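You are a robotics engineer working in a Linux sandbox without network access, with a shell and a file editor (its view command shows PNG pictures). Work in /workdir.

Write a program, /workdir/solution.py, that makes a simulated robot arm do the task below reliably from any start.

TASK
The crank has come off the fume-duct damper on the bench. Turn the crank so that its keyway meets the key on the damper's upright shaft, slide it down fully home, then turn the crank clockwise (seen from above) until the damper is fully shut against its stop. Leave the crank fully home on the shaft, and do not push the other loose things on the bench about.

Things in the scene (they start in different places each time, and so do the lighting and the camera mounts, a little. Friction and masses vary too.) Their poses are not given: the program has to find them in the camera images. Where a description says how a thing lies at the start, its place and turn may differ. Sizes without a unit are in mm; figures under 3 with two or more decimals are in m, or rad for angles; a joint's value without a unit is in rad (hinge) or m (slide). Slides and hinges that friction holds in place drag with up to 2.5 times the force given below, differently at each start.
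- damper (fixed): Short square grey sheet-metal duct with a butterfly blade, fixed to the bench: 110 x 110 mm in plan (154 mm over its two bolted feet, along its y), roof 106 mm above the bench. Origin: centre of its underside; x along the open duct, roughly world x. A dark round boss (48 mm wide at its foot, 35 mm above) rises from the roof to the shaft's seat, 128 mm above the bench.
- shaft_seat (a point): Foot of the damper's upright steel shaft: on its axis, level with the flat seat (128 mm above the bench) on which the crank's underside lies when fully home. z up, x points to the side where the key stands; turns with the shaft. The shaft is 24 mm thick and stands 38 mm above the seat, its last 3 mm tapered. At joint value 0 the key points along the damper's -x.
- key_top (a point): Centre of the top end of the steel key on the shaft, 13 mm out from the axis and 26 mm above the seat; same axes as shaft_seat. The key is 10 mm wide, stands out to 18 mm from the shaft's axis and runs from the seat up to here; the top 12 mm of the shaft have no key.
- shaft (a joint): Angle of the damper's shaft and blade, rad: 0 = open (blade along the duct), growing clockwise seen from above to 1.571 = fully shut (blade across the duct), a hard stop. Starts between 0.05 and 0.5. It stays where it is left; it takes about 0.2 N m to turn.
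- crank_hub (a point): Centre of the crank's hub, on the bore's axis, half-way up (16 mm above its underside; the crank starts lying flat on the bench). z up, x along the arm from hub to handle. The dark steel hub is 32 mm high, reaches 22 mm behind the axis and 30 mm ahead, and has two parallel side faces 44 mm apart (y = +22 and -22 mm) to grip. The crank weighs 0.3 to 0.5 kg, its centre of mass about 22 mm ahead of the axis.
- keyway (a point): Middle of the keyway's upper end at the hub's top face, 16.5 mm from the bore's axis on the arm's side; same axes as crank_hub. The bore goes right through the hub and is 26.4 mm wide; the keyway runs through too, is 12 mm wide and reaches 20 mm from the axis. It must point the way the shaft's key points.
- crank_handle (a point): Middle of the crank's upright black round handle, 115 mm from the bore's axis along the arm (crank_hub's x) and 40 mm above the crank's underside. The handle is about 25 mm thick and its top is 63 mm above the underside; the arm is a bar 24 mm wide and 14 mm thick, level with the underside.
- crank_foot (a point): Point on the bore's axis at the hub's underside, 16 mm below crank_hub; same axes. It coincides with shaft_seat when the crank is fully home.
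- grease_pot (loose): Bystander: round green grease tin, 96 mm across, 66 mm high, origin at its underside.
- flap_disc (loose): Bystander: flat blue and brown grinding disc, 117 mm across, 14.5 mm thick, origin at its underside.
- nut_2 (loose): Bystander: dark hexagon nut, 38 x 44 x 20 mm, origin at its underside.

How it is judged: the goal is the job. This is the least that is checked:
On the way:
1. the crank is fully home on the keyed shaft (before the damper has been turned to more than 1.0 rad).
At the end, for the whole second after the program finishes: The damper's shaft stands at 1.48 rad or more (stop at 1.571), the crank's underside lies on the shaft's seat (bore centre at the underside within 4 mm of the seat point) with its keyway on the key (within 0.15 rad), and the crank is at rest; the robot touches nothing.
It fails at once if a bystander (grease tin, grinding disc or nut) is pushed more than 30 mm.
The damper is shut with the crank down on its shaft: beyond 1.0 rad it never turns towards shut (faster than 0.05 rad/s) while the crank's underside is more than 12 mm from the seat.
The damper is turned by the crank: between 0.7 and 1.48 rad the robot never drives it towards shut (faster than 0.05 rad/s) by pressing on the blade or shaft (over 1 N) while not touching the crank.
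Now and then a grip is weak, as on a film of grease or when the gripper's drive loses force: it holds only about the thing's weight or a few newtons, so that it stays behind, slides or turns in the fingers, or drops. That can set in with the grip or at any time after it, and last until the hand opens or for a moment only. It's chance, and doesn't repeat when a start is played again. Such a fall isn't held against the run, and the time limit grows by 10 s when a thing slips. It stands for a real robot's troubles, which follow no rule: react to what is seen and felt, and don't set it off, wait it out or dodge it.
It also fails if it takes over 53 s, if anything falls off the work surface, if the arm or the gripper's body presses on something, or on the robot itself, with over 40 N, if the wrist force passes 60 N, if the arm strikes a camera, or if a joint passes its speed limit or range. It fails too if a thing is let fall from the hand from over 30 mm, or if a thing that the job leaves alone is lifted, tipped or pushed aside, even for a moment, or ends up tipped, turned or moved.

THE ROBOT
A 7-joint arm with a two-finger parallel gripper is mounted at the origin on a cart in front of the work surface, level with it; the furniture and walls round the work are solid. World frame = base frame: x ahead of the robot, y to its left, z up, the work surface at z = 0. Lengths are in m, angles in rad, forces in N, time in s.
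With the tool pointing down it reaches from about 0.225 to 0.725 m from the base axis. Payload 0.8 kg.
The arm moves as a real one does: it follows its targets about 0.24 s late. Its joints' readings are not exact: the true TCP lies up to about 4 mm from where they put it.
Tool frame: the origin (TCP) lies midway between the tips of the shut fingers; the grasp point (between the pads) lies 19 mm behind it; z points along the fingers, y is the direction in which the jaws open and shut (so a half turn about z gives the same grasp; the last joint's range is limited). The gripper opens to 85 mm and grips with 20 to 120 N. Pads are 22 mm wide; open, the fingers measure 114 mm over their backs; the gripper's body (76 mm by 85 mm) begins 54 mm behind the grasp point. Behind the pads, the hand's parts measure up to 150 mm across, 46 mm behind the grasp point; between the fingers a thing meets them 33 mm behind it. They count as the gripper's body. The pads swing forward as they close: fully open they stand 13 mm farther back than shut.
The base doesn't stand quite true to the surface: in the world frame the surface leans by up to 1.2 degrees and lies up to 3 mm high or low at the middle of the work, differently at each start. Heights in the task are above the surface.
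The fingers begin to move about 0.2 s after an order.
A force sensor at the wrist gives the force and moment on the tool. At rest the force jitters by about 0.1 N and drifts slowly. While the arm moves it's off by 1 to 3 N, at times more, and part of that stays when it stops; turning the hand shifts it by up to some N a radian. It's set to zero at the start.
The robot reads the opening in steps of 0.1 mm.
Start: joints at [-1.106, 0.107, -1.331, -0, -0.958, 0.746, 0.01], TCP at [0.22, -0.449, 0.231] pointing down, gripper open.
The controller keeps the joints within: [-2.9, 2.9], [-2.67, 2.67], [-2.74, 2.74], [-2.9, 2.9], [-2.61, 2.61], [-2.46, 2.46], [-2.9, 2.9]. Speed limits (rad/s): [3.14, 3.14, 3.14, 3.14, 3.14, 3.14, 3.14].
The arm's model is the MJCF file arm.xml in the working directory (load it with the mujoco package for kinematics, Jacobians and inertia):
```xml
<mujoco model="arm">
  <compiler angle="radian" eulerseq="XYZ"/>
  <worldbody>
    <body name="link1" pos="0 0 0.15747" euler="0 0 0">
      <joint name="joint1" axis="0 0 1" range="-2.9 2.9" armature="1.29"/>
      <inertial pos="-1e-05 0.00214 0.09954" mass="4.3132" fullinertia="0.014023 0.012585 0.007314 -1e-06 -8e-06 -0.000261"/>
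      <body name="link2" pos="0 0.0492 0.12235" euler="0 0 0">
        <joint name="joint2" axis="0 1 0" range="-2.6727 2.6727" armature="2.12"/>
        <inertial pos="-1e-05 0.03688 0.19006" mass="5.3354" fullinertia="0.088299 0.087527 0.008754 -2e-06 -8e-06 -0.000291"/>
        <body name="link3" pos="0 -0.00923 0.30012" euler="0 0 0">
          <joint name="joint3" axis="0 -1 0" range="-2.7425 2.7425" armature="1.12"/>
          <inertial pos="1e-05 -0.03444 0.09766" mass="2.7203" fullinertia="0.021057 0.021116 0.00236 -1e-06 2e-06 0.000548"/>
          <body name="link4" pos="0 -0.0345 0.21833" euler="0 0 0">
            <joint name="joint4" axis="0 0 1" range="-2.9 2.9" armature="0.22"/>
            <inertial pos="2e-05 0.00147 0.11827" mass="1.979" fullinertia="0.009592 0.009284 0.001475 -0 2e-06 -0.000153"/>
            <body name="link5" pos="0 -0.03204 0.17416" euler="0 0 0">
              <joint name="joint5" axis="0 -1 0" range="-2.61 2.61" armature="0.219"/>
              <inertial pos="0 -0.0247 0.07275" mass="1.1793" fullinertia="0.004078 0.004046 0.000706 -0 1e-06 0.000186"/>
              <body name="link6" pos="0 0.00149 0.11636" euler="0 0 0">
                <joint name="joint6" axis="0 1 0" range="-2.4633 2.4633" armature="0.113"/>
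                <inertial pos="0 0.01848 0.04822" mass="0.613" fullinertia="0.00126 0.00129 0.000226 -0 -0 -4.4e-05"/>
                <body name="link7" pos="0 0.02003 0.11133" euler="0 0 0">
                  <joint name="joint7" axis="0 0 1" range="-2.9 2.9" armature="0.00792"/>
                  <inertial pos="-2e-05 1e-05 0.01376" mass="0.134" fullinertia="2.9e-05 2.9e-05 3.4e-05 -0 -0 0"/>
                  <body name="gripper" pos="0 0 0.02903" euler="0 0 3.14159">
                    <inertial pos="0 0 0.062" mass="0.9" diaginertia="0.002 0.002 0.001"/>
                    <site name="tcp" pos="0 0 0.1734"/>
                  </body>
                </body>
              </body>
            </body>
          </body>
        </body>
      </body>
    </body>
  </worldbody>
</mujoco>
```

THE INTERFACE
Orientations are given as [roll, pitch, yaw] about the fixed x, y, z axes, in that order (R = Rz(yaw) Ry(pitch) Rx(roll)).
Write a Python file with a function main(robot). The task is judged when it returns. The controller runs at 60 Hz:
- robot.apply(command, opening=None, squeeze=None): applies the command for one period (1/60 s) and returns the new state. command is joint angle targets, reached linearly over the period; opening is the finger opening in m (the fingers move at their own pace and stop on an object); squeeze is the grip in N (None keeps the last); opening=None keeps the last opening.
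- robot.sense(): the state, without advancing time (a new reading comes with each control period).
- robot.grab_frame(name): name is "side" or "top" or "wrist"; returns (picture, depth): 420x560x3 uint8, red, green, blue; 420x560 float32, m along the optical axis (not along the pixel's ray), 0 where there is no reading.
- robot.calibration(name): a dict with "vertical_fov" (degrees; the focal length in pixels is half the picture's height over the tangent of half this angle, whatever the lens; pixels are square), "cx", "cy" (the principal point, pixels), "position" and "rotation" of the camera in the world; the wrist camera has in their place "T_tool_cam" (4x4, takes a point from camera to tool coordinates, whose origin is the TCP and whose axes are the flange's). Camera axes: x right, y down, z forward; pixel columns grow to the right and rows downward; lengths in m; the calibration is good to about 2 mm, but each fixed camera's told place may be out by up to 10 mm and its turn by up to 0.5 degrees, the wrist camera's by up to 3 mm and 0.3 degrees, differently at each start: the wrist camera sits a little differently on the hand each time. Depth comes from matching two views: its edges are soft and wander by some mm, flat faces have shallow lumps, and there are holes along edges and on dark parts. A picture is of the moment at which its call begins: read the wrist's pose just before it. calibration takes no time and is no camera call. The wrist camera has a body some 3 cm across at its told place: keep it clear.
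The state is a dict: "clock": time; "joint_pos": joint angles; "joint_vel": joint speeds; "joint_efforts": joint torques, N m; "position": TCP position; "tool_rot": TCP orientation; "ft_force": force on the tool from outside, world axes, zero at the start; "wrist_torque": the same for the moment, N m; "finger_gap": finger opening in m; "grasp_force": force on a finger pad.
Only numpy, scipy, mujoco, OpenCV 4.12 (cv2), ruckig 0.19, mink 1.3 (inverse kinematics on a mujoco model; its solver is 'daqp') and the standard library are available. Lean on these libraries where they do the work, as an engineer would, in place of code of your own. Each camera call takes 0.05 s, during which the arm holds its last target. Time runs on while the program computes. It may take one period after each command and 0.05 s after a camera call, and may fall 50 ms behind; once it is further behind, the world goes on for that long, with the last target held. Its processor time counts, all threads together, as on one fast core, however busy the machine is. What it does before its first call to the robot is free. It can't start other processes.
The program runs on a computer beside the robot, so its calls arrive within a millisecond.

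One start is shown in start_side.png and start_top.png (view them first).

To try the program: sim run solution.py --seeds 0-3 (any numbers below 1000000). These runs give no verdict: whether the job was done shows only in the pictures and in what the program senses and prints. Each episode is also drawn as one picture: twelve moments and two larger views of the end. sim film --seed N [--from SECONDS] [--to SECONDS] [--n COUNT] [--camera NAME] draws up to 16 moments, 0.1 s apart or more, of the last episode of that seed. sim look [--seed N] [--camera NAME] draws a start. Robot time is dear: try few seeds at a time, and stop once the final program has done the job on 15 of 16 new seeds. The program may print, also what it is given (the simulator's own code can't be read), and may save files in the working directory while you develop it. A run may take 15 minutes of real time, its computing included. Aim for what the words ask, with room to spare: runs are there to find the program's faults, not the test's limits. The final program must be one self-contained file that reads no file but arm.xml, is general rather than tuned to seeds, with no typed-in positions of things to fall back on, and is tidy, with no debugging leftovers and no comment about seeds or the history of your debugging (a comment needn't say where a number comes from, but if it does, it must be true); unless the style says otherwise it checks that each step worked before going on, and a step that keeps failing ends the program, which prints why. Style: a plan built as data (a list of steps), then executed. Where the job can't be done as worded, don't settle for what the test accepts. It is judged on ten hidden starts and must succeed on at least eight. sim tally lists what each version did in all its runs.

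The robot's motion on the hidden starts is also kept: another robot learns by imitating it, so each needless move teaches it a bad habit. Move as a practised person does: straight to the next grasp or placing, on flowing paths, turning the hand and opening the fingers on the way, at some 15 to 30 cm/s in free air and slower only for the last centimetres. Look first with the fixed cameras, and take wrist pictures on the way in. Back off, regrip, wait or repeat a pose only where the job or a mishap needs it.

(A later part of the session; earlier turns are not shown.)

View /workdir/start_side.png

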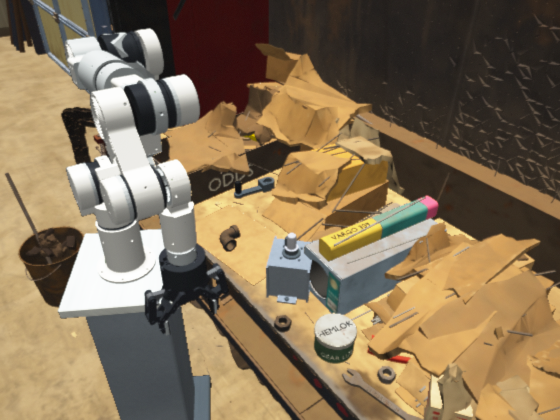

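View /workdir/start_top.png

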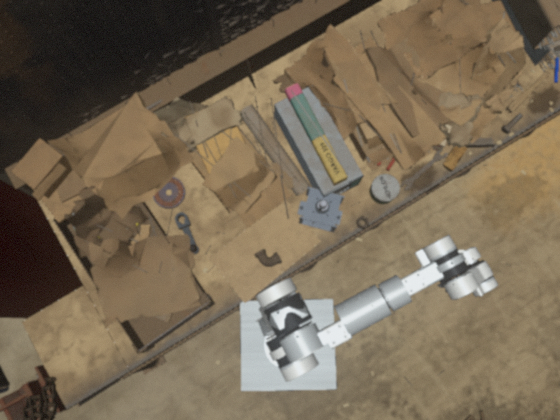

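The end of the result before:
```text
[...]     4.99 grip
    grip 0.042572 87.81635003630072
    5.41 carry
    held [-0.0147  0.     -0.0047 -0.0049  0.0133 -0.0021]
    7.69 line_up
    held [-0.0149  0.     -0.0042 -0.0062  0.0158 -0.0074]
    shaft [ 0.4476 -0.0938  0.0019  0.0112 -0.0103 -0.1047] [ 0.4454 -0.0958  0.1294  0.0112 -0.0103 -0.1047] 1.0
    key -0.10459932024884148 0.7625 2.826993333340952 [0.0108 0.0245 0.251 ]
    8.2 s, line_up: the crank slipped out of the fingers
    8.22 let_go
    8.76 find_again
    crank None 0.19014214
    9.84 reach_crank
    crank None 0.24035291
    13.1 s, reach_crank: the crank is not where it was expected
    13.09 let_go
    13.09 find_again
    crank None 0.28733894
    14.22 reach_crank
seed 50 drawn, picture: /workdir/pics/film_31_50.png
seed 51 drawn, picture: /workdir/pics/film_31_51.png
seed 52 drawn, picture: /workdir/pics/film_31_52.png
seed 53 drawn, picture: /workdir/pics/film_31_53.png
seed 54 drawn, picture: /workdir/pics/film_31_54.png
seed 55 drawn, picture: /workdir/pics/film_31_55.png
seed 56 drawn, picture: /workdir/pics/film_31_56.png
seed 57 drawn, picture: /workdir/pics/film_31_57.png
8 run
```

```bash
cd /workdir; python - <<'E'
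import cv2,numpy as np,pickle
rows=[]
for s,tag in [(51,'5327'),(53,'9298'),(54,'8864'),(55,'6710'),(56,'9937'),(57,'4182')]:
    d=pickle.load(open('data/run_%s.pkl'%tag,'rb'))
    t0={51:8.5,53:8.5,54:7.5,55:2.5,56:8.1,57:8.8}[s]
    w=[p for p in d['pics'] if p[0]=='wrist' and p[1]['clock']>t0][0][2][0][...,::-1]
    tp=[p for p in d['pics'] if p[0]=='top'][-1][2][0][140:308,150:374,::-1]
    f=cv2.imread('pics/film_31_%d.png'%s)[675:1125,600:1200][150:330,160:400]
    rows.append(np.hstack([w,cv2.resize(tp,(560,420)),cv2.resize(f,(560,420))]))
cv2.imwrite('pics/a.png',np.vstack(rows[:3]));cv2.imwrite('pics/b.png',np.vstack(rows[3:]))
E
python show.py 6710 4.2 4.9 3; python show.py 9298 11.0 11.9 3;  python show.py 4182 15.6 17 5
```

View /workdir/pics/a.png

View /workdir/pics/b.png

```text
4.20 [366.78 334.37  89.85] cmd- [  0.86  -0.78 -38.87] yaw -3.119 j7 -2.412 e-0.022 F [-5.34 -0.57  0.66] M [ 0.05 -0.01  0.02] gap 64.0 0
4.25 [367.02 333.78  80.32] cmd- [  0.64  -0.18 -34.14] yaw -3.115 j7 -2.416 e-0.018 F [-3.77  0.05  1.04] M [ 0.05 -0.02  0.03] gap 64.0 0
4.30 [368.08 332.27  72.19] cmd- [ -0.44   1.32 -30.22] yaw -3.121 j7 -2.412 e-0.022 F [-2.08 -8.09 13.35] M [-0.29 -0.48 -0.40] gap 64.0 0
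4.35 [372.35 332.61  67.29] cmd- [ -4.74   0.95 -29.26] yaw -3.113 j7 -2.424 e-0.010 F [ 0.36 -1.91  3.23] M [-0.11 -0.28  0.00] gap 64.0 0
4.40 [372.24 331.75  59.32] cmd- [ -4.68   1.77 -25.12] yaw -3.115 j7 -2.421 e-0.013 F [ 3.11 -7.55  2.91] M [-0.71 -0.83 -0.24] gap 64.0 0
4.45 [370.22 329.50  51.91] cmd- [ -2.70   3.98 -21.29] yaw -3.111 j7 -2.427 e-0.008 F [ 0.61 -6.20  1.66] M [-0.52 -0.40 -0.10] gap 64.0 0
4.50 [369.58 328.41  46.19] cmd- [ -2.11   5.04 -19.08] yaw -3.111 j7 -2.427 e-0.007 F [ 0.87 -8.20  1.84] M [-0.72 -0.48 -0.13] gap 64.0 0
4.55 [370.12 328.33  41.81] cmd- [ -2.70   5.07 -18.19] yaw -3.110 j7 -2.428 e-0.006 F [ 0.54 -8.09  3.07] M [-0.67 -0.49 -0.12] gap 64.0 0
4.60 [370.88 328.50  37.85] cmd- [ -3.50   4.86 -17.73] yaw -3.111 j7 -2.428 e-0.006 F [ 2.29 -8.67  2.94] M [-0.70 -0.57 -0.17] gap 64.0 0
4.65 [371.33 328.62  34.45] cmd- [ -4.00   4.70 -17.83] yaw -3.110 j7 -2.430 e-0.004 F [  0.42 -12.60  15.79] M [-0.13 -0.26 -0.12] gap 64.0 0
4.70 [372.65 329.26  31.56] cmd- [-1.31 -0.63  3.01] yaw -3.112 j7 -2.427 e-0.003 F [  3.68 -10.09   4.01] M [-0.79 -0.76 -0.30] gap 64.0 0
4.75 [372.64 328.82  27.34] cmd- [-1.30 -0.19  8.04] yaw -3.113 j7 -2.427 e-0.002 F [ 3.67 -6.72  0.30] M [-0.57 -0.73 -0.25] gap 64.0 0
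4.80 [369.93 326.42  25.12] cmd- [ 1.40  2.21 12.43] yaw -3.112 j7 -2.429 e-0.001 F [-0.47 -7.68 -1.51] M [-0.72 -0.43 -0.15] gap 64.0 0
4.85 [369.18 325.86  26.25] cmd- [ 2.15  2.77 15.34] yaw -3.110 j7 -2.430 e0.001 F [-2.12 -7.12  0.00] M [-0.57 -0.21 -0.07] gap 64.0 0
4.90 [370.83 327.26  28.24] cmd- [ 0.51  1.37 19.31] yaw -3.111 j7 -2.429 e-0.001 F [-0.50 -2.97 -0.34] M [-0.28 -0.36 -0.09] gap 64.0 0
11.00 [415.84  65.38 126.88] cmd- [ -0.68  -0.03 -44.46] yaw 0.592 j7 -0.425 e-0.000 F [ 0.06 -4.87  0.48] M [ 0.05 -0.03  0.04] gap 64.0 0
11.05 [415.31  65.28 117.42] cmd- [ -0.15   0.19 -44.27] yaw 0.593 j7 -0.425 e0.000 F [-1.29 -4.21  1.61] M [0.03 0.01 0.04] gap 64.0 0
11.10 [415.67  65.39 108.03] cmd- [ -0.52   0.23 -43.19] yaw 0.593 j7 -0.425 e0.001 F [-0.35 -6.13  1.09] M [ 0.04 -0.01  0.03] gap 64.0 0
11.15 [415.91  65.61  98.42] cmd- [ -0.77   0.12 -40.56] yaw 0.593 j7 -0.425 e0.001 F [-1.88 -5.59  0.36] M [ 0.03 -0.03  0.04] gap 64.0 0
11.20 [415.53  65.87  88.84] cmd- [ -0.38  -0.11 -36.60] yaw 0.594 j7 -0.425 e0.002 F [-1.25 -5.98  0.78] M [ 0.03 -0.02  0.04] gap 64.0 0
11.25 [415.11  66.26  79.74] cmd- [  0.05  -0.50 -32.22] yaw 0.595 j7 -0.425 e0.002 F [-1.52 -5.45 -0.52] M [ 0.04 -0.01  0.04] gap 64.0 0
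11.30 [414.88  66.38  71.54] cmd- [  0.26  -0.63 -28.25] yaw 0.596 j7 -0.425 e0.002 F [-1.39 -5.02  0.71] M [ 0.04 -0.01  0.04] gap 64.0 0
11.35 [414.90  66.23  64.43] cmd- [  0.19  -0.50 -25.15] yaw 0.597 j7 -0.424 e0.001 F [-1.56 -4.85  0.09] M [ 0.04 -0.01  0.05] gap 64.0 0
11.40 [415.09  66.12  58.28] cmd- [ -0.05  -0.42 -22.82] yaw 0.597 j7 -0.424 e0.001 F [-1.00 -6.17 -0.08] M [ 0.03 -0.01  0.05] gap 64.0 0
11.45 [418.52  66.56  56.90] cmd- [-3.32 -0.49  0.25] yaw 0.596 j7 -0.421 e-0.001 F [-1.63 -2.74 17.91] M [-0.80 -0.10 -0.05] gap 64.0 0
11.50 [424.54  65.98  56.36] cmd- [-9.33  0.09  1.21] yaw 0.597 j7 -0.421 e-0.001 F [-0.84 -4.35 29.56] M [-1.51 -0.51 -0.03] gap 64.0 0
11.55 [427.19  65.76  56.24] cmd- [-11.99   0.30   2.73] yaw 0.600 j7 -0.424 e0.002 F [ 1.90 -5.95 23.20] M [-1.28 -0.86  0.10] gap 64.0 1
11.60 [426.58  66.16  56.37] cmd- [-11.37  -0.10   5.47] yaw 0.601 j7 -0.425 e0.003 F [ 0.67 -4.77 18.50] M [-0.87 -0.71  0.15] gap 64.0 0
11.65 [425.49  66.16  56.50] cmd- [-10.29  -0.10   9.85] yaw 0.601 j7 -0.426 e0.004 F [ 1.05 -4.59 12.19] M [-0.53 -0.66  0.19] gap 64.0 0
11.70 [422.14  65.75  56.76] cmd- [-6.93  0.32 15.72] yaw 0.600 j7 -0.425 e0.003 F [ 1.01 -5.00  6.25] M [-0.31 -0.42  0.14] gap 64.0 0
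11.75 [417.91  65.57  57.17] cmd- [-2.71  0.50 22.78] yaw 0.598 j7 -0.423 e0.001 F [ 0.66 -4.74  1.20] M [-0.01 -0.08  0.05] gap 64.0 0
11.80 [413.61  65.33  58.29] cmd- [ 1.60  0.73 29.91] yaw 0.597 j7 -0.423 e0.000 F [-0.39 -4.77 -1.88] M [0.02 0.05 0.04] gap 64.0 0
11.85 [412.15  65.33  62.09] cmd- [ 3.06  0.73 34.56] yaw 0.597 j7 -0.423 e0.000 F [-1.19 -4.95 -0.85] M [0.03 0.05 0.03] gap 64.0 0
11.90 [413.57  65.60  68.61] cmd- [ 1.63  0.46 36.09] yaw 0.597 j7 -0.423 e0.000 F [-0.34 -5.33 -0.11] M [ 0.03 -0.02  0.05] gap 64.0 0
15.60 [566.09 400.12 303.31] cmd- [21.82 10.15 -0.07] yaw 3.063 j7 -2.440 e0.358 F [ 3.95  3.88 -1.11] M [-0.04  0.08 -0.02] gap 64.0 0
15.68 [573.71 404.25 303.28] cmd- [22.03 10.21 -0.09] yaw 2.937 j7 -2.315 e0.365 F [ 4.51  3.55 -0.63] M [-0.04  0.09 -0.02] gap 64.0 0
15.77 [581.60 408.49 303.35] cmd- [21.85 10.08 -0.26] yaw 2.807 j7 -2.187 e0.369 F [4.15 3.88 0.63] M [-0.04  0.09 -0.02] gap 64.0 0
15.85 [589.65 412.88 303.66] cmd- [17.29  6.84 -3.10] yaw 2.675 j7 -2.057 e0.371 F [5.01 4.56 0.19] M [-0.04  0.09 -0.02] gap 64.0 0
15.93 [598.54 417.73 303.75] cmd- [11.13  2.65 -6.00] yaw 2.543 j7 -1.926 e0.372 F [5.25 4.19 2.26] M [ 0.02  0.03 -0.02] gap 64.0 0
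16.02 [602.56 419.19 299.09] cmd- [10.34  2.13 -5.66] yaw 2.410 j7 -1.795 e0.372 F [ 4.82  2.90 -3.03] M [-0.07  0.22 -0.03] gap 64.0 0
16.10 [608.24 422.21 298.96] cmd- [  6.36  -0.97 -10.25] yaw 2.277 j7 -1.663 e0.373 F [6.50 4.39 0.91] M [ 0.02  0.02 -0.02] gap 64.0 0
16.18 [610.51 422.10 293.63] cmd- [-38.89 -31.84 -32.32] yaw 2.143 j7 -1.532 e0.374 F [ 6.70  1.36 -0.96] M [-0.01 -0.04 -0.03] gap 64.0 0
16.27 [612.71 422.17 287.08] cmd- [-54.29 -42.18 -27.17] yaw 2.010 j7 -1.400 e0.371 F [ 12.57   3.70 -12.02] M [ 0.25 -0.38 -0.02] gap 64.0 0
16.35 [612.86 420.90 288.18] cmd- [ -2.03  -5.83 -13.38] yaw 1.876 j7 -1.268 e0.372 F [-2.02 -3.18  8.70] M [-0.37  0.84 -0.03] gap 64.0 0
16.43 [614.15 421.13 290.03] cmd- [-69.72 -52.89 -58.24] yaw 1.744 j7 -1.136 e0.374 F [-1.26 -5.09  5.89] M [-0.37  0.71 -0.03] gap 64.0 0
16.52 [617.69 422.37 279.41] cmd- [ -5.91  -8.92 -13.83] yaw 1.610 j7 -1.004 e0.372 F [ 11.87   6.94 -17.63] M [ 0.50 -0.45 -0.03] gap 64.0 0
16.60 [615.37 418.34 271.68] cmd- [-97.97 -70.63 -36.73] yaw 1.476 j7 -0.871 e0.371 F [-2.45 -9.97 -1.21] M [-0.89  0.82 -0.04] gap 64.0 0
16.68 [618.30 419.93 279.83] cmd- [-12.94 -13.56 -13.39] yaw 1.343 j7 -0.740 e0.369 F [-7.34 -8.22 17.60] M [-0.69  1.11 -0.03] gap 64.0 0
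16.77 [622.68 422.41 278.90] cmd- [-101.10  -73.59  -45.02] yaw 1.211 j7 -0.608 e0.351 F [ 4.64 10.08 -3.61] M [0.87 0.28 0.00] gap 64.0 0
```

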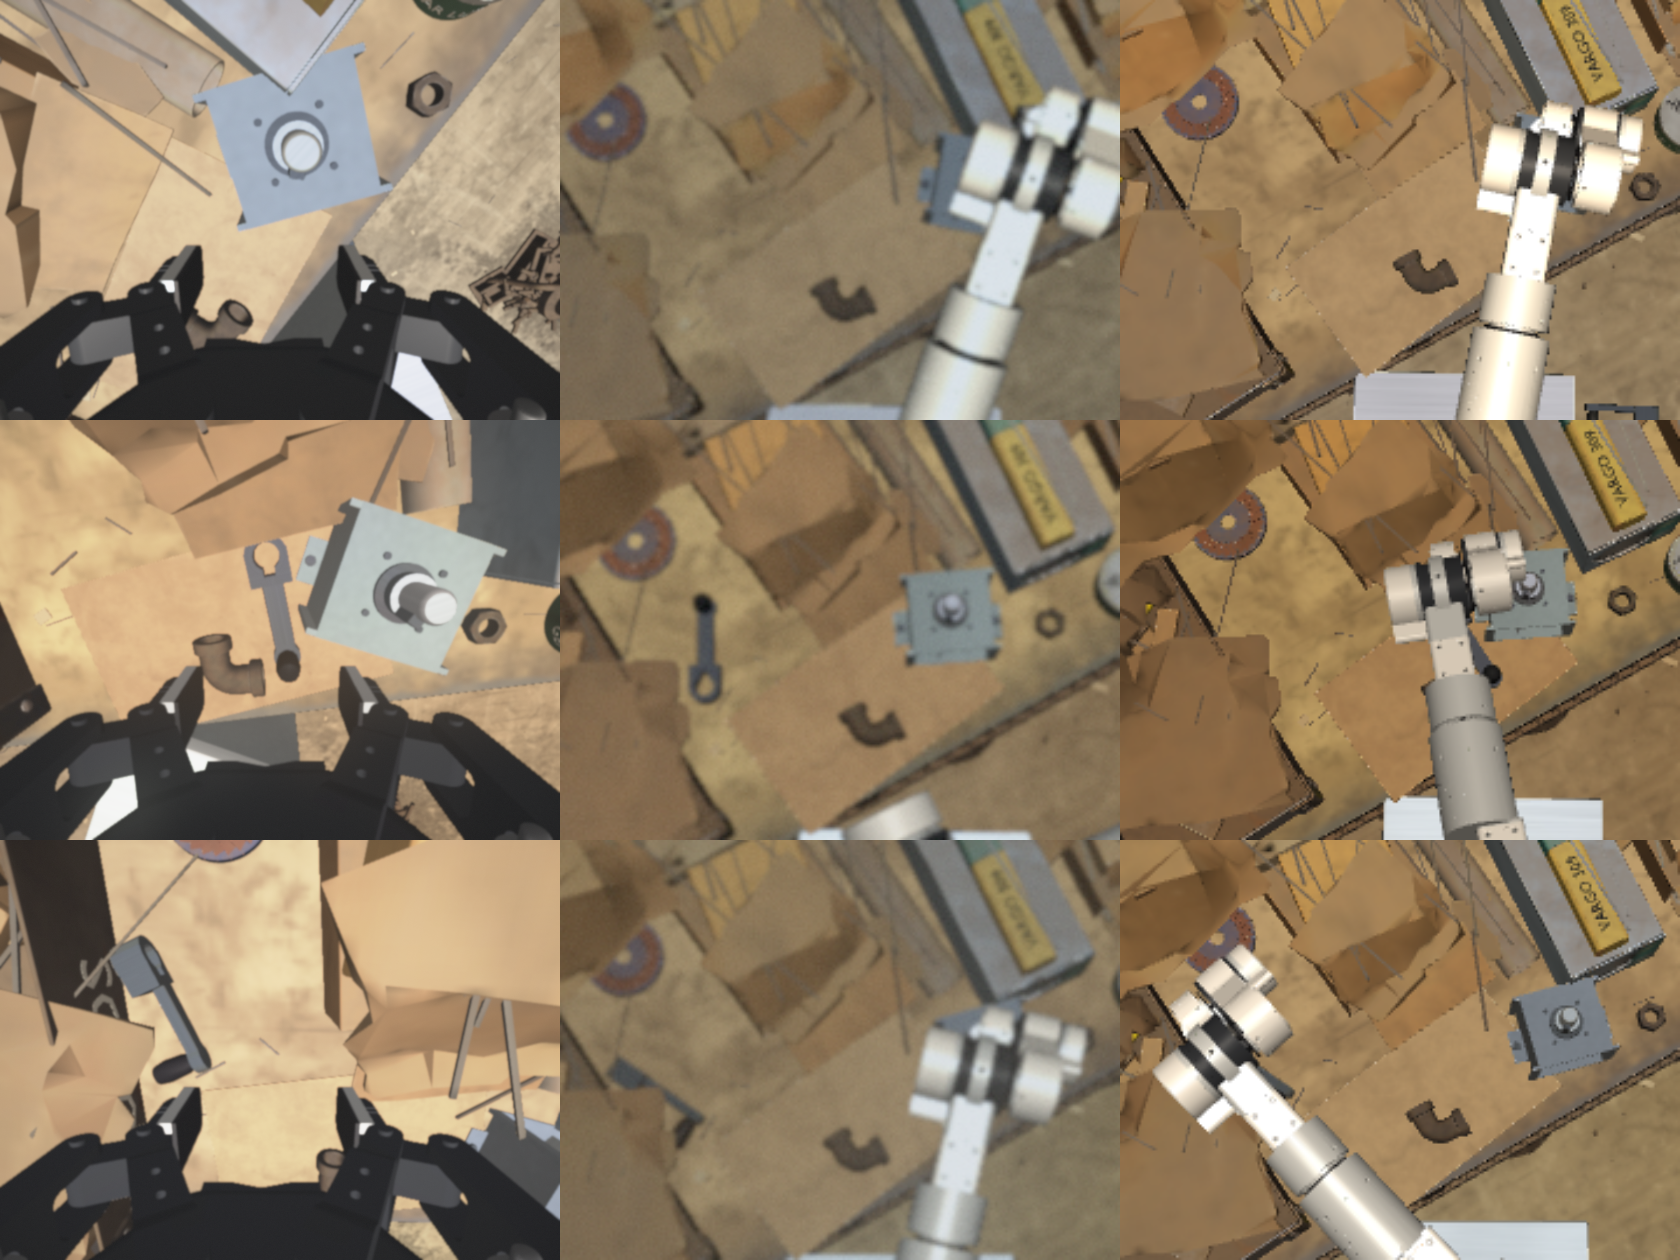

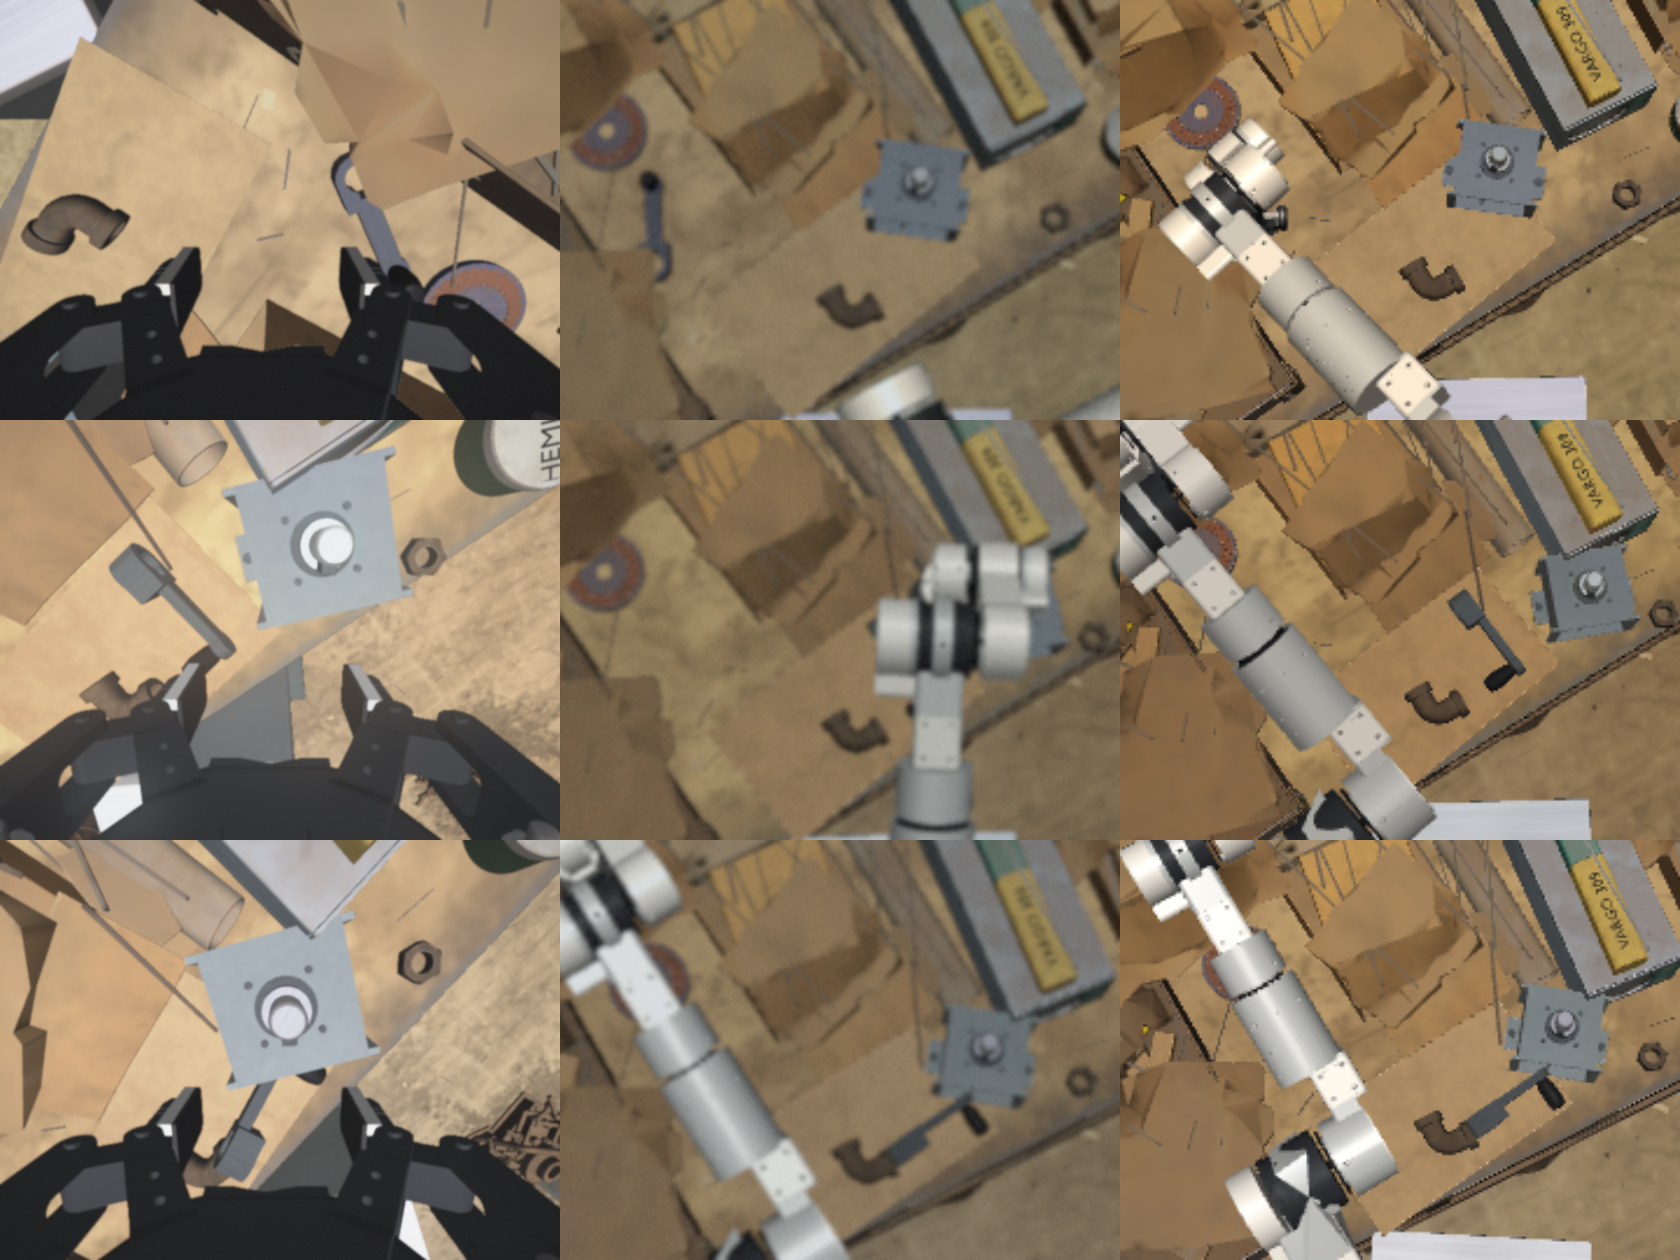

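```bash
cd /workdir; python show.py 9091 18.6 20.2 4; python show.py 9091 5.3 6.1 3; python show.py 8864 5.5 6.95 4; cat > t6.py <<'E'
from t3 import *
out=[]
for tag,S,h in [('9091',[0.4418,-0.0765,0.1259,0.0102,0.0071,0],-.300),('1166',[0.4492,-0.0425,0.1257,0.0159,0.0163,0],.272),('6081',[0.4374,-0.1039,0.1273,0.0289,-0.0202,0],0.)]:
    p=pics(tag)[-1]; S=np.array(S); c=find_crank_on_shaft(p,S); x,y=grid(.07,.09,.00025)
    g=np.r_[c[:5],h]
    im=p.colour(g,at_height(x,y,HUB_TOP)).astype(np.uint8)[...,::-1].copy()
    cv2.line(im,(0,280),(720,280),(0,0,255)); out.append(im)
cv2.imwrite('pics/a.png',np.hstack(out))
E
python t6.py
```

View /workdir/pics/a.png

```text
18.61 [449.66 -63.84 130.85] cmd- [-1.34 -0.16  0.03] yaw -1.962 j7 1.824 e0.078 F [ 2.32 -2.78  0.92] M [-1.00 -0.55  0.48] gap 42.7 85
18.68 [449.99 -63.96 130.85] cmd- [-1.47 -0.15  0.03] yaw -1.984 j7 1.846 e0.072 F [ 3.35 -3.77  0.25] M [-1.06 -0.66  0.48] gap 42.7 85
18.74 [450.27 -64.07 130.85] cmd- [-1.54 -0.16  0.03] yaw -2.002 j7 1.865 e0.070 F [ 3.64 -4.06  0.66] M [-1.09 -0.70  0.49] gap 42.7 85
18.81 [450.43 -64.17 130.84] cmd- [-1.49 -0.17  0.03] yaw -2.016 j7 1.878 e0.073 F [ 3.21 -3.63  1.34] M [-1.09 -0.68  0.65] gap 42.7 85
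18.88 [450.48 -64.25 130.84] cmd- [-1.35 -0.21  0.03] yaw -2.025 j7 1.888 e0.080 F [ 2.57 -3.61  1.17] M [-1.13 -0.66  0.96] gap 42.7 85
18.94 [450.53 -64.32 130.83] cmd- [-1.37 -0.16  0.04] yaw -2.034 j7 1.896 e-0.011 F [ 3.04 -4.13  1.07] M [-1.19 -0.62  1.28] gap 42.7 85
19.01 [450.56 -64.35 130.83] cmd- [-1.67 -0.01  0.04] yaw -2.037 j7 1.900 e-0.035 F [ 2.38 -3.83  1.36] M [-1.19 -0.60  1.31] gap 42.7 85
19.07 [450.53 -64.35 130.83] cmd- [-2.07  0.19  0.05] yaw -2.034 j7 1.896 e-0.066 F [ 2.34 -3.50  1.61] M [-1.14 -0.58  0.93] gap 42.7 85
19.14 [450.40 -64.38 130.84] cmd- [-2.21  0.34  0.05] yaw -2.025 j7 1.887 e-0.077 F [ 2.20 -3.85  1.46] M [-1.09 -0.57  0.54] gap 42.7 85
19.21 [450.18 -64.43 130.83] cmd- [-2.02  0.40  0.05] yaw -2.010 j7 1.871 e-0.064 F [ 2.31 -3.28  1.85] M [-1.03 -0.48  0.18] gap 42.7 85
19.27 [449.99 -64.32 130.82] cmd- [-1.83  0.29  0.06] yaw -1.992 j7 1.853 e-0.045 F [ 2.24 -3.40  1.79] M [-0.95 -0.39  0.04] gap 42.7 85
19.34 [449.79 -64.18 130.83] cmd- [-1.63  0.15  0.05] yaw -1.975 j7 1.837 e-0.029 F [ 1.80 -3.16  2.44] M [-0.97 -0.35  0.03] gap 42.7 85
19.41 [449.63 -64.11 130.84] cmd- [-1.47  0.08  0.04] yaw -1.964 j7 1.825 e-0.018 F [ 1.87 -2.52  2.34] M [-0.94 -0.35  0.04] gap 42.7 85
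19.48 [447.00 -61.52 129.54] cmd- [ 1.16 -2.51  1.35] yaw -1.957 j7 1.819 e-0.011 F [-0.21  0.70 -1.45] M [-0.11 -0.08  0.01] gap 51.0 0
19.54 [445.23 -60.71 129.15] cmd- [ 2.93 -3.32  1.85] yaw -1.953 j7 1.814 e-0.007 F [-0.50  0.80 -0.94] M [0.04 0.05 0.02] gap 60.8 0
19.61 [446.27 -61.34 129.88] cmd- [ 1.90 -2.70  2.36] yaw -1.951 j7 1.812 e-0.004 F [ 0.71  0.31 -0.50] M [-0.01 -0.04  0.00] gap 63.9 0
19.68 [445.80 -60.97 129.96] cmd- [ 2.39 -3.11  6.14] yaw -1.949 j7 1.810 e-0.002 F [-0.40  1.44 -0.24] M [0.07 0.01 0.01] gap 64.0 0
19.74 [446.00 -62.05 130.18] cmd- [ 2.25 -2.10 12.97] yaw -1.949 j7 1.809 e-0.002 F [ 0.29  0.38 -0.35] M [ 0.01 -0.01  0.01] gap 64.0 0
19.81 [446.20 -62.44 131.41] cmd- [ 2.12 -1.82 21.84] yaw -1.948 j7 1.809 e-0.001 F [-0.03  0.37 -0.79] M [0.03 0.01 0.01] gap 64.0 0
19.88 [446.65 -62.84 135.28] cmd- [ 1.76 -1.54 29.98] yaw -1.948 j7 1.808 e-0.001 F [ 0.06  0.84 -1.15] M [ 0.04 -0.01  0.01] gap 64.0 0
19.94 [447.02 -63.31 142.23] cmd- [ 1.47 -1.19 35.41] yaw -1.948 j7 1.808 e-0.000 F [-0.35  0.48 -0.58] M [0.02 0.00 0.00] gap 64.0 0
20.01 [447.87 -63.70 151.45] cmd- [ 0.70 -0.92 37.44] yaw -1.948 j7 1.808 e-0.000 F [ 0.57  1.09 -0.06] M [ 0.03 -0.00  0.01] gap 64.0 0
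20.07 [448.53 -64.06 162.13] cmd- [ 0.10 -0.65 35.40] yaw -1.948 j7 1.808 e-0.000 F [ 1.41 -0.03  0.82] M [ 0.03 -0.00  0.01] gap 64.0 0
20.14 [449.18 -64.36 173.22] cmd- [-0.51 -0.40 29.76] yaw -1.948 j7 1.808 e-0.000 F [1.06 1.29 0.22] M [0.04 0.00 0.01] gap 64.0 0
5.31 [429.46 331.09   3.62] cmd- [-0.30 -0.09 -0.64] yaw 2.928 j7 -2.273 e-0.000 F [ 1.11  1.13 -0.60] M [ 0.05 -0.03  0.01] gap 45.8 0
5.36 [430.19 331.35   4.58] cmd- [-1.03 -0.35 -1.60] yaw 2.927 j7 -2.273 e-0.000 F [ 1.73  1.07 -2.80] M [ 0.07 -0.04 -0.01] gap 42.7 84
5.41 [430.73 331.82   4.07] cmd- [-1.57 -0.82 -1.09] yaw 2.928 j7 -2.274 e0.000 F [ 1.26  1.34 -1.29] M [-0.01 -0.03  0.02] gap 42.7 84
5.46 [430.38 331.62   4.01] cmd- [-1.22 -0.62 -0.78] yaw 2.928 j7 -2.274 e0.000 F [2.11 1.32 0.96] M [ 0.06 -0.04  0.02] gap 42.7 85
5.51 [430.31 331.63   4.00] cmd- [-1.15 -0.63  0.28] yaw 2.927 j7 -2.273 e-0.001 F [1.18 0.94 2.50] M [ 0.07 -0.07 -0.04] gap 42.7 85
5.56 [430.32 331.64   4.00] cmd- [-1.15 -0.64  2.78] yaw 2.928 j7 -2.273 e0.000 F [0.84 0.80 3.02] M [ 0.09  0.00 -0.00] gap 42.7 85
5.61 [430.30 331.62   3.75] cmd- [-1.14 -0.62  7.52] yaw 2.927 j7 -2.273 e-0.000 F [1.58 0.97 1.83] M [ 0.07 -0.16 -0.02] gap 43.3 45
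5.66 [430.30 331.61   3.73] cmd- [-1.14 -0.62 14.18] yaw 2.927 j7 -2.273 e0.000 F [ 1.47  1.59 -0.20] M [ 0.19 -0.16 -0.01] gap 43.4 38
5.71 [429.95 331.46   3.76] cmd- [-0.79 -0.47 22.94] yaw 2.928 j7 -2.274 e0.001 F [ 2.59  2.48 -2.38] M [ 0.27 -0.30  0.01] gap 43.4 36
5.76 [427.37 329.71   4.32] cmd- [ 1.79  1.29 33.27] yaw 2.928 j7 -2.274 e0.001 F [ 1.85  1.48 -5.11] M [ 0.17 -0.17  0.02] gap 43.4 36
5.81 [423.88 327.15   6.71] cmd- [ 5.29  3.85 43.41] yaw 2.928 j7 -2.274 e0.001 F [-0.80  0.87 -6.60] M [0.02 0.05 0.01] gap 43.4 33
5.86 [423.19 326.45  12.32] cmd- [ 5.98  4.55 51.35] yaw 2.927 j7 -2.273 e0.001 F [-0.65  0.97 -4.90] M [-0.06  0.06  0.01] gap 43.4 28
5.91 [424.89 327.61  21.54] cmd- [ 4.27  3.39 56.11] yaw 2.928 j7 -2.273 e0.002 F [ 0.92  0.86 -4.04] M [-0.09  0.02  0.02] gap 43.4 20
5.96 [427.69 330.47  33.39] cmd- [ 1.47  0.53 58.25] yaw 2.928 j7 -2.273 e0.002 F [-0.02  3.56 -2.66] M [ 0.22 -0.00  0.00] gap 40.3 0
6.01 [429.98 332.30  46.85] cmd- [-0.82 -1.31 54.22] yaw 2.928 j7 -2.273 e0.002 F [-0.34  1.51 -1.01] M [ 0.13 -0.05  0.01] gap 32.4 0
6.06 [430.70 332.22  60.04] cmd- [-1.53 -1.22 46.37] yaw 2.928 j7 -2.273 e0.002 F [ 1.89 -0.07  0.07] M [ 0.02 -0.07  0.03] gap 24.4 0
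5.51 [437.10 355.68   5.70] cmd- [-0.91  0.48 -0.88] yaw 0.743 j7 -0.074 e0.003 F [ 5.50  2.68 23.91] M [-0.48 -0.54  0.15] gap 43.6 28
5.58 [438.11 356.71   5.99] cmd- [-1.92 -0.55 -1.16] yaw 0.740 j7 -0.071 e-0.000 F [ 5.68  4.11 25.25] M [-0.51 -0.83 -0.02] gap 42.7 88
5.64 [437.54 356.72   6.07] cmd- [-1.35 -0.56 -1.01] yaw 0.740 j7 -0.071 e0.000 F [4.73 4.52 5.79] M [-0.01 -0.28  0.01] gap 42.7 85
5.71 [437.53 356.71   6.09] cmd- [-1.34 -0.55  0.68] yaw 0.740 j7 -0.071 e0.000 F [5.49 4.31 3.08] M [-0.07 -0.19  0.01] gap 42.7 85
5.78 [437.53 356.71   6.09] cmd- [-1.34 -0.55  5.29] yaw 0.740 j7 -0.071 e0.000 F [5.63 4.27 3.20] M [-0.07 -0.19  0.01] gap 42.7 85
5.84 [437.52 356.71   6.09] cmd- [-1.33 -0.56 13.66] yaw 0.740 j7 -0.071 e0.001 F [5.88 4.12 3.13] M [-0.08 -0.26 -0.00] gap 42.7 85
5.91 [436.97 356.42   6.13] cmd- [-0.78 -0.27 25.82] yaw 0.740 j7 -0.071 e0.001 F [ 7.81  5.13 -2.23] M [ 0.24 -0.40 -0.00] gap 42.7 84
5.97 [432.04 353.19   6.83] cmd- [ 4.14  2.97 40.82] yaw 0.740 j7 -0.071 e0.002 F [ 4.67  4.62 -6.12] M [ 0.16 -0.16 -0.02] gap 42.7 84
6.04 [428.38 350.59  12.22] cmd- [ 7.81  5.56 53.30] yaw 0.740 j7 -0.070 e0.002 F [ 2.82  2.42 -7.58] M [ 0.01  0.01 -0.01] gap 42.7 84
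6.11 [431.16 352.72  24.77] cmd- [ 5.03  3.44 59.38] yaw 0.740 j7 -0.070 e0.003 F [ 5.34  3.57 -5.39] M [ 0.14 -0.17 -0.02] gap 42.7 84
6.17 [435.41 356.24  42.32] cmd- [ 0.78 -0.08 60.50] yaw 0.740 j7 -0.069 e0.003 F [ 7.64  3.83 -4.26] M [ 0.24 -0.29 -0.02] gap 42.7 84
6.24 [436.96 357.70  60.61] cmd- [-0.78 -1.55 60.88] yaw 0.740 j7 -0.068 e0.003 F [ 5.44  4.68 -3.20] M [ 0.22 -0.24 -0.03] gap 42.7 84
6.31 [436.61 357.43  77.84] cmd- [-0.43 -1.28 62.31] yaw 0.740 j7 -0.068 e0.003 F [ 5.53  4.81 -4.12] M [ 0.15 -0.18 -0.01] gap 42.7 84
6.38 [436.11 357.16  95.06] cmd- [ 0.06 -1.11 63.58] yaw 0.740 j7 -0.067 e0.003 F [ 4.90  3.52 -4.43] M [ 0.14 -0.17 -0.02] gap 42.7 84
6.44 [436.09 357.32 113.19] cmd- [-0.07 -2.46 62.63] yaw 0.741 j7 -0.066 e0.004 F [ 6.44  5.20 -4.47] M [ 0.16 -0.17 -0.02] gap 42.7 84
6.51 [436.44 357.55 131.80] cmd- [-0.89 -6.41 58.44] yaw 0.741 j7 -0.065 e0.005 F [ 5.31  6.71 -5.62] M [ 0.17 -0.21 -0.02] gap 42.7 84
6.58 [436.39 357.56 149.96] cmd- [ -1.77 -13.78  50.97] yaw 0.740 j7 -0.064 e0.007 F [ 4.43  4.72 -4.98] M [ 0.18 -0.21 -0.02] gap 42.7 84
6.64 [435.84 356.62 166.82] cmd- [ -2.64 -24.00  40.98] yaw 0.738 j7 -0.062 e0.010 F [ 4.22  4.79 -5.51] M [ 0.26 -0.17 -0.02] gap 42.7 84
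6.71 [435.35 352.96 181.55] cmd- [ -4.01 -35.14  29.53] yaw 0.732 j7 -0.060 e0.012 F [ 5.23  4.62 -1.45] M [ 0.19 -0.14 -0.03] gap 46.3 0
6.83 [435.36 339.11 202.13] cmd- [ -7.96 -52.39   9.95] yaw 0.709 j7 -0.054 e0.014 F [6.05 4.93 0.41] M [ 0.20 -0.15 -0.02] gap 46.6 0
6.89 [434.29 326.34 209.39] cmd- [ -9.24 -58.14   2.69] yaw 0.689 j7 -0.050 e0.013 F [4.86 3.09 0.47] M [ 0.13 -0.13 -0.03] gap 37.2 0
   onshaft [ 0.4418 -0.0765  0.1267  0.0102  0.0071  1.2217] [ 0.4461 -0.0763  0.1257  0.0102  0.0071  1.318 ] 0.6195652173913043
   onshaft [ 0.4492 -0.0425  0.1267  0.0159  0.0163  1.8151] [ 0.4483 -0.041   0.1256  0.0159  0.0163  1.7985] 0.6304347826086957
   onshaft [ 0.4374 -0.1039  0.1276  0.0289 -0.0202  1.5359] [ 0.4374 -0.1071  0.1263  0.0289 -0.0202  1.5208] 0.5543478260869565
```

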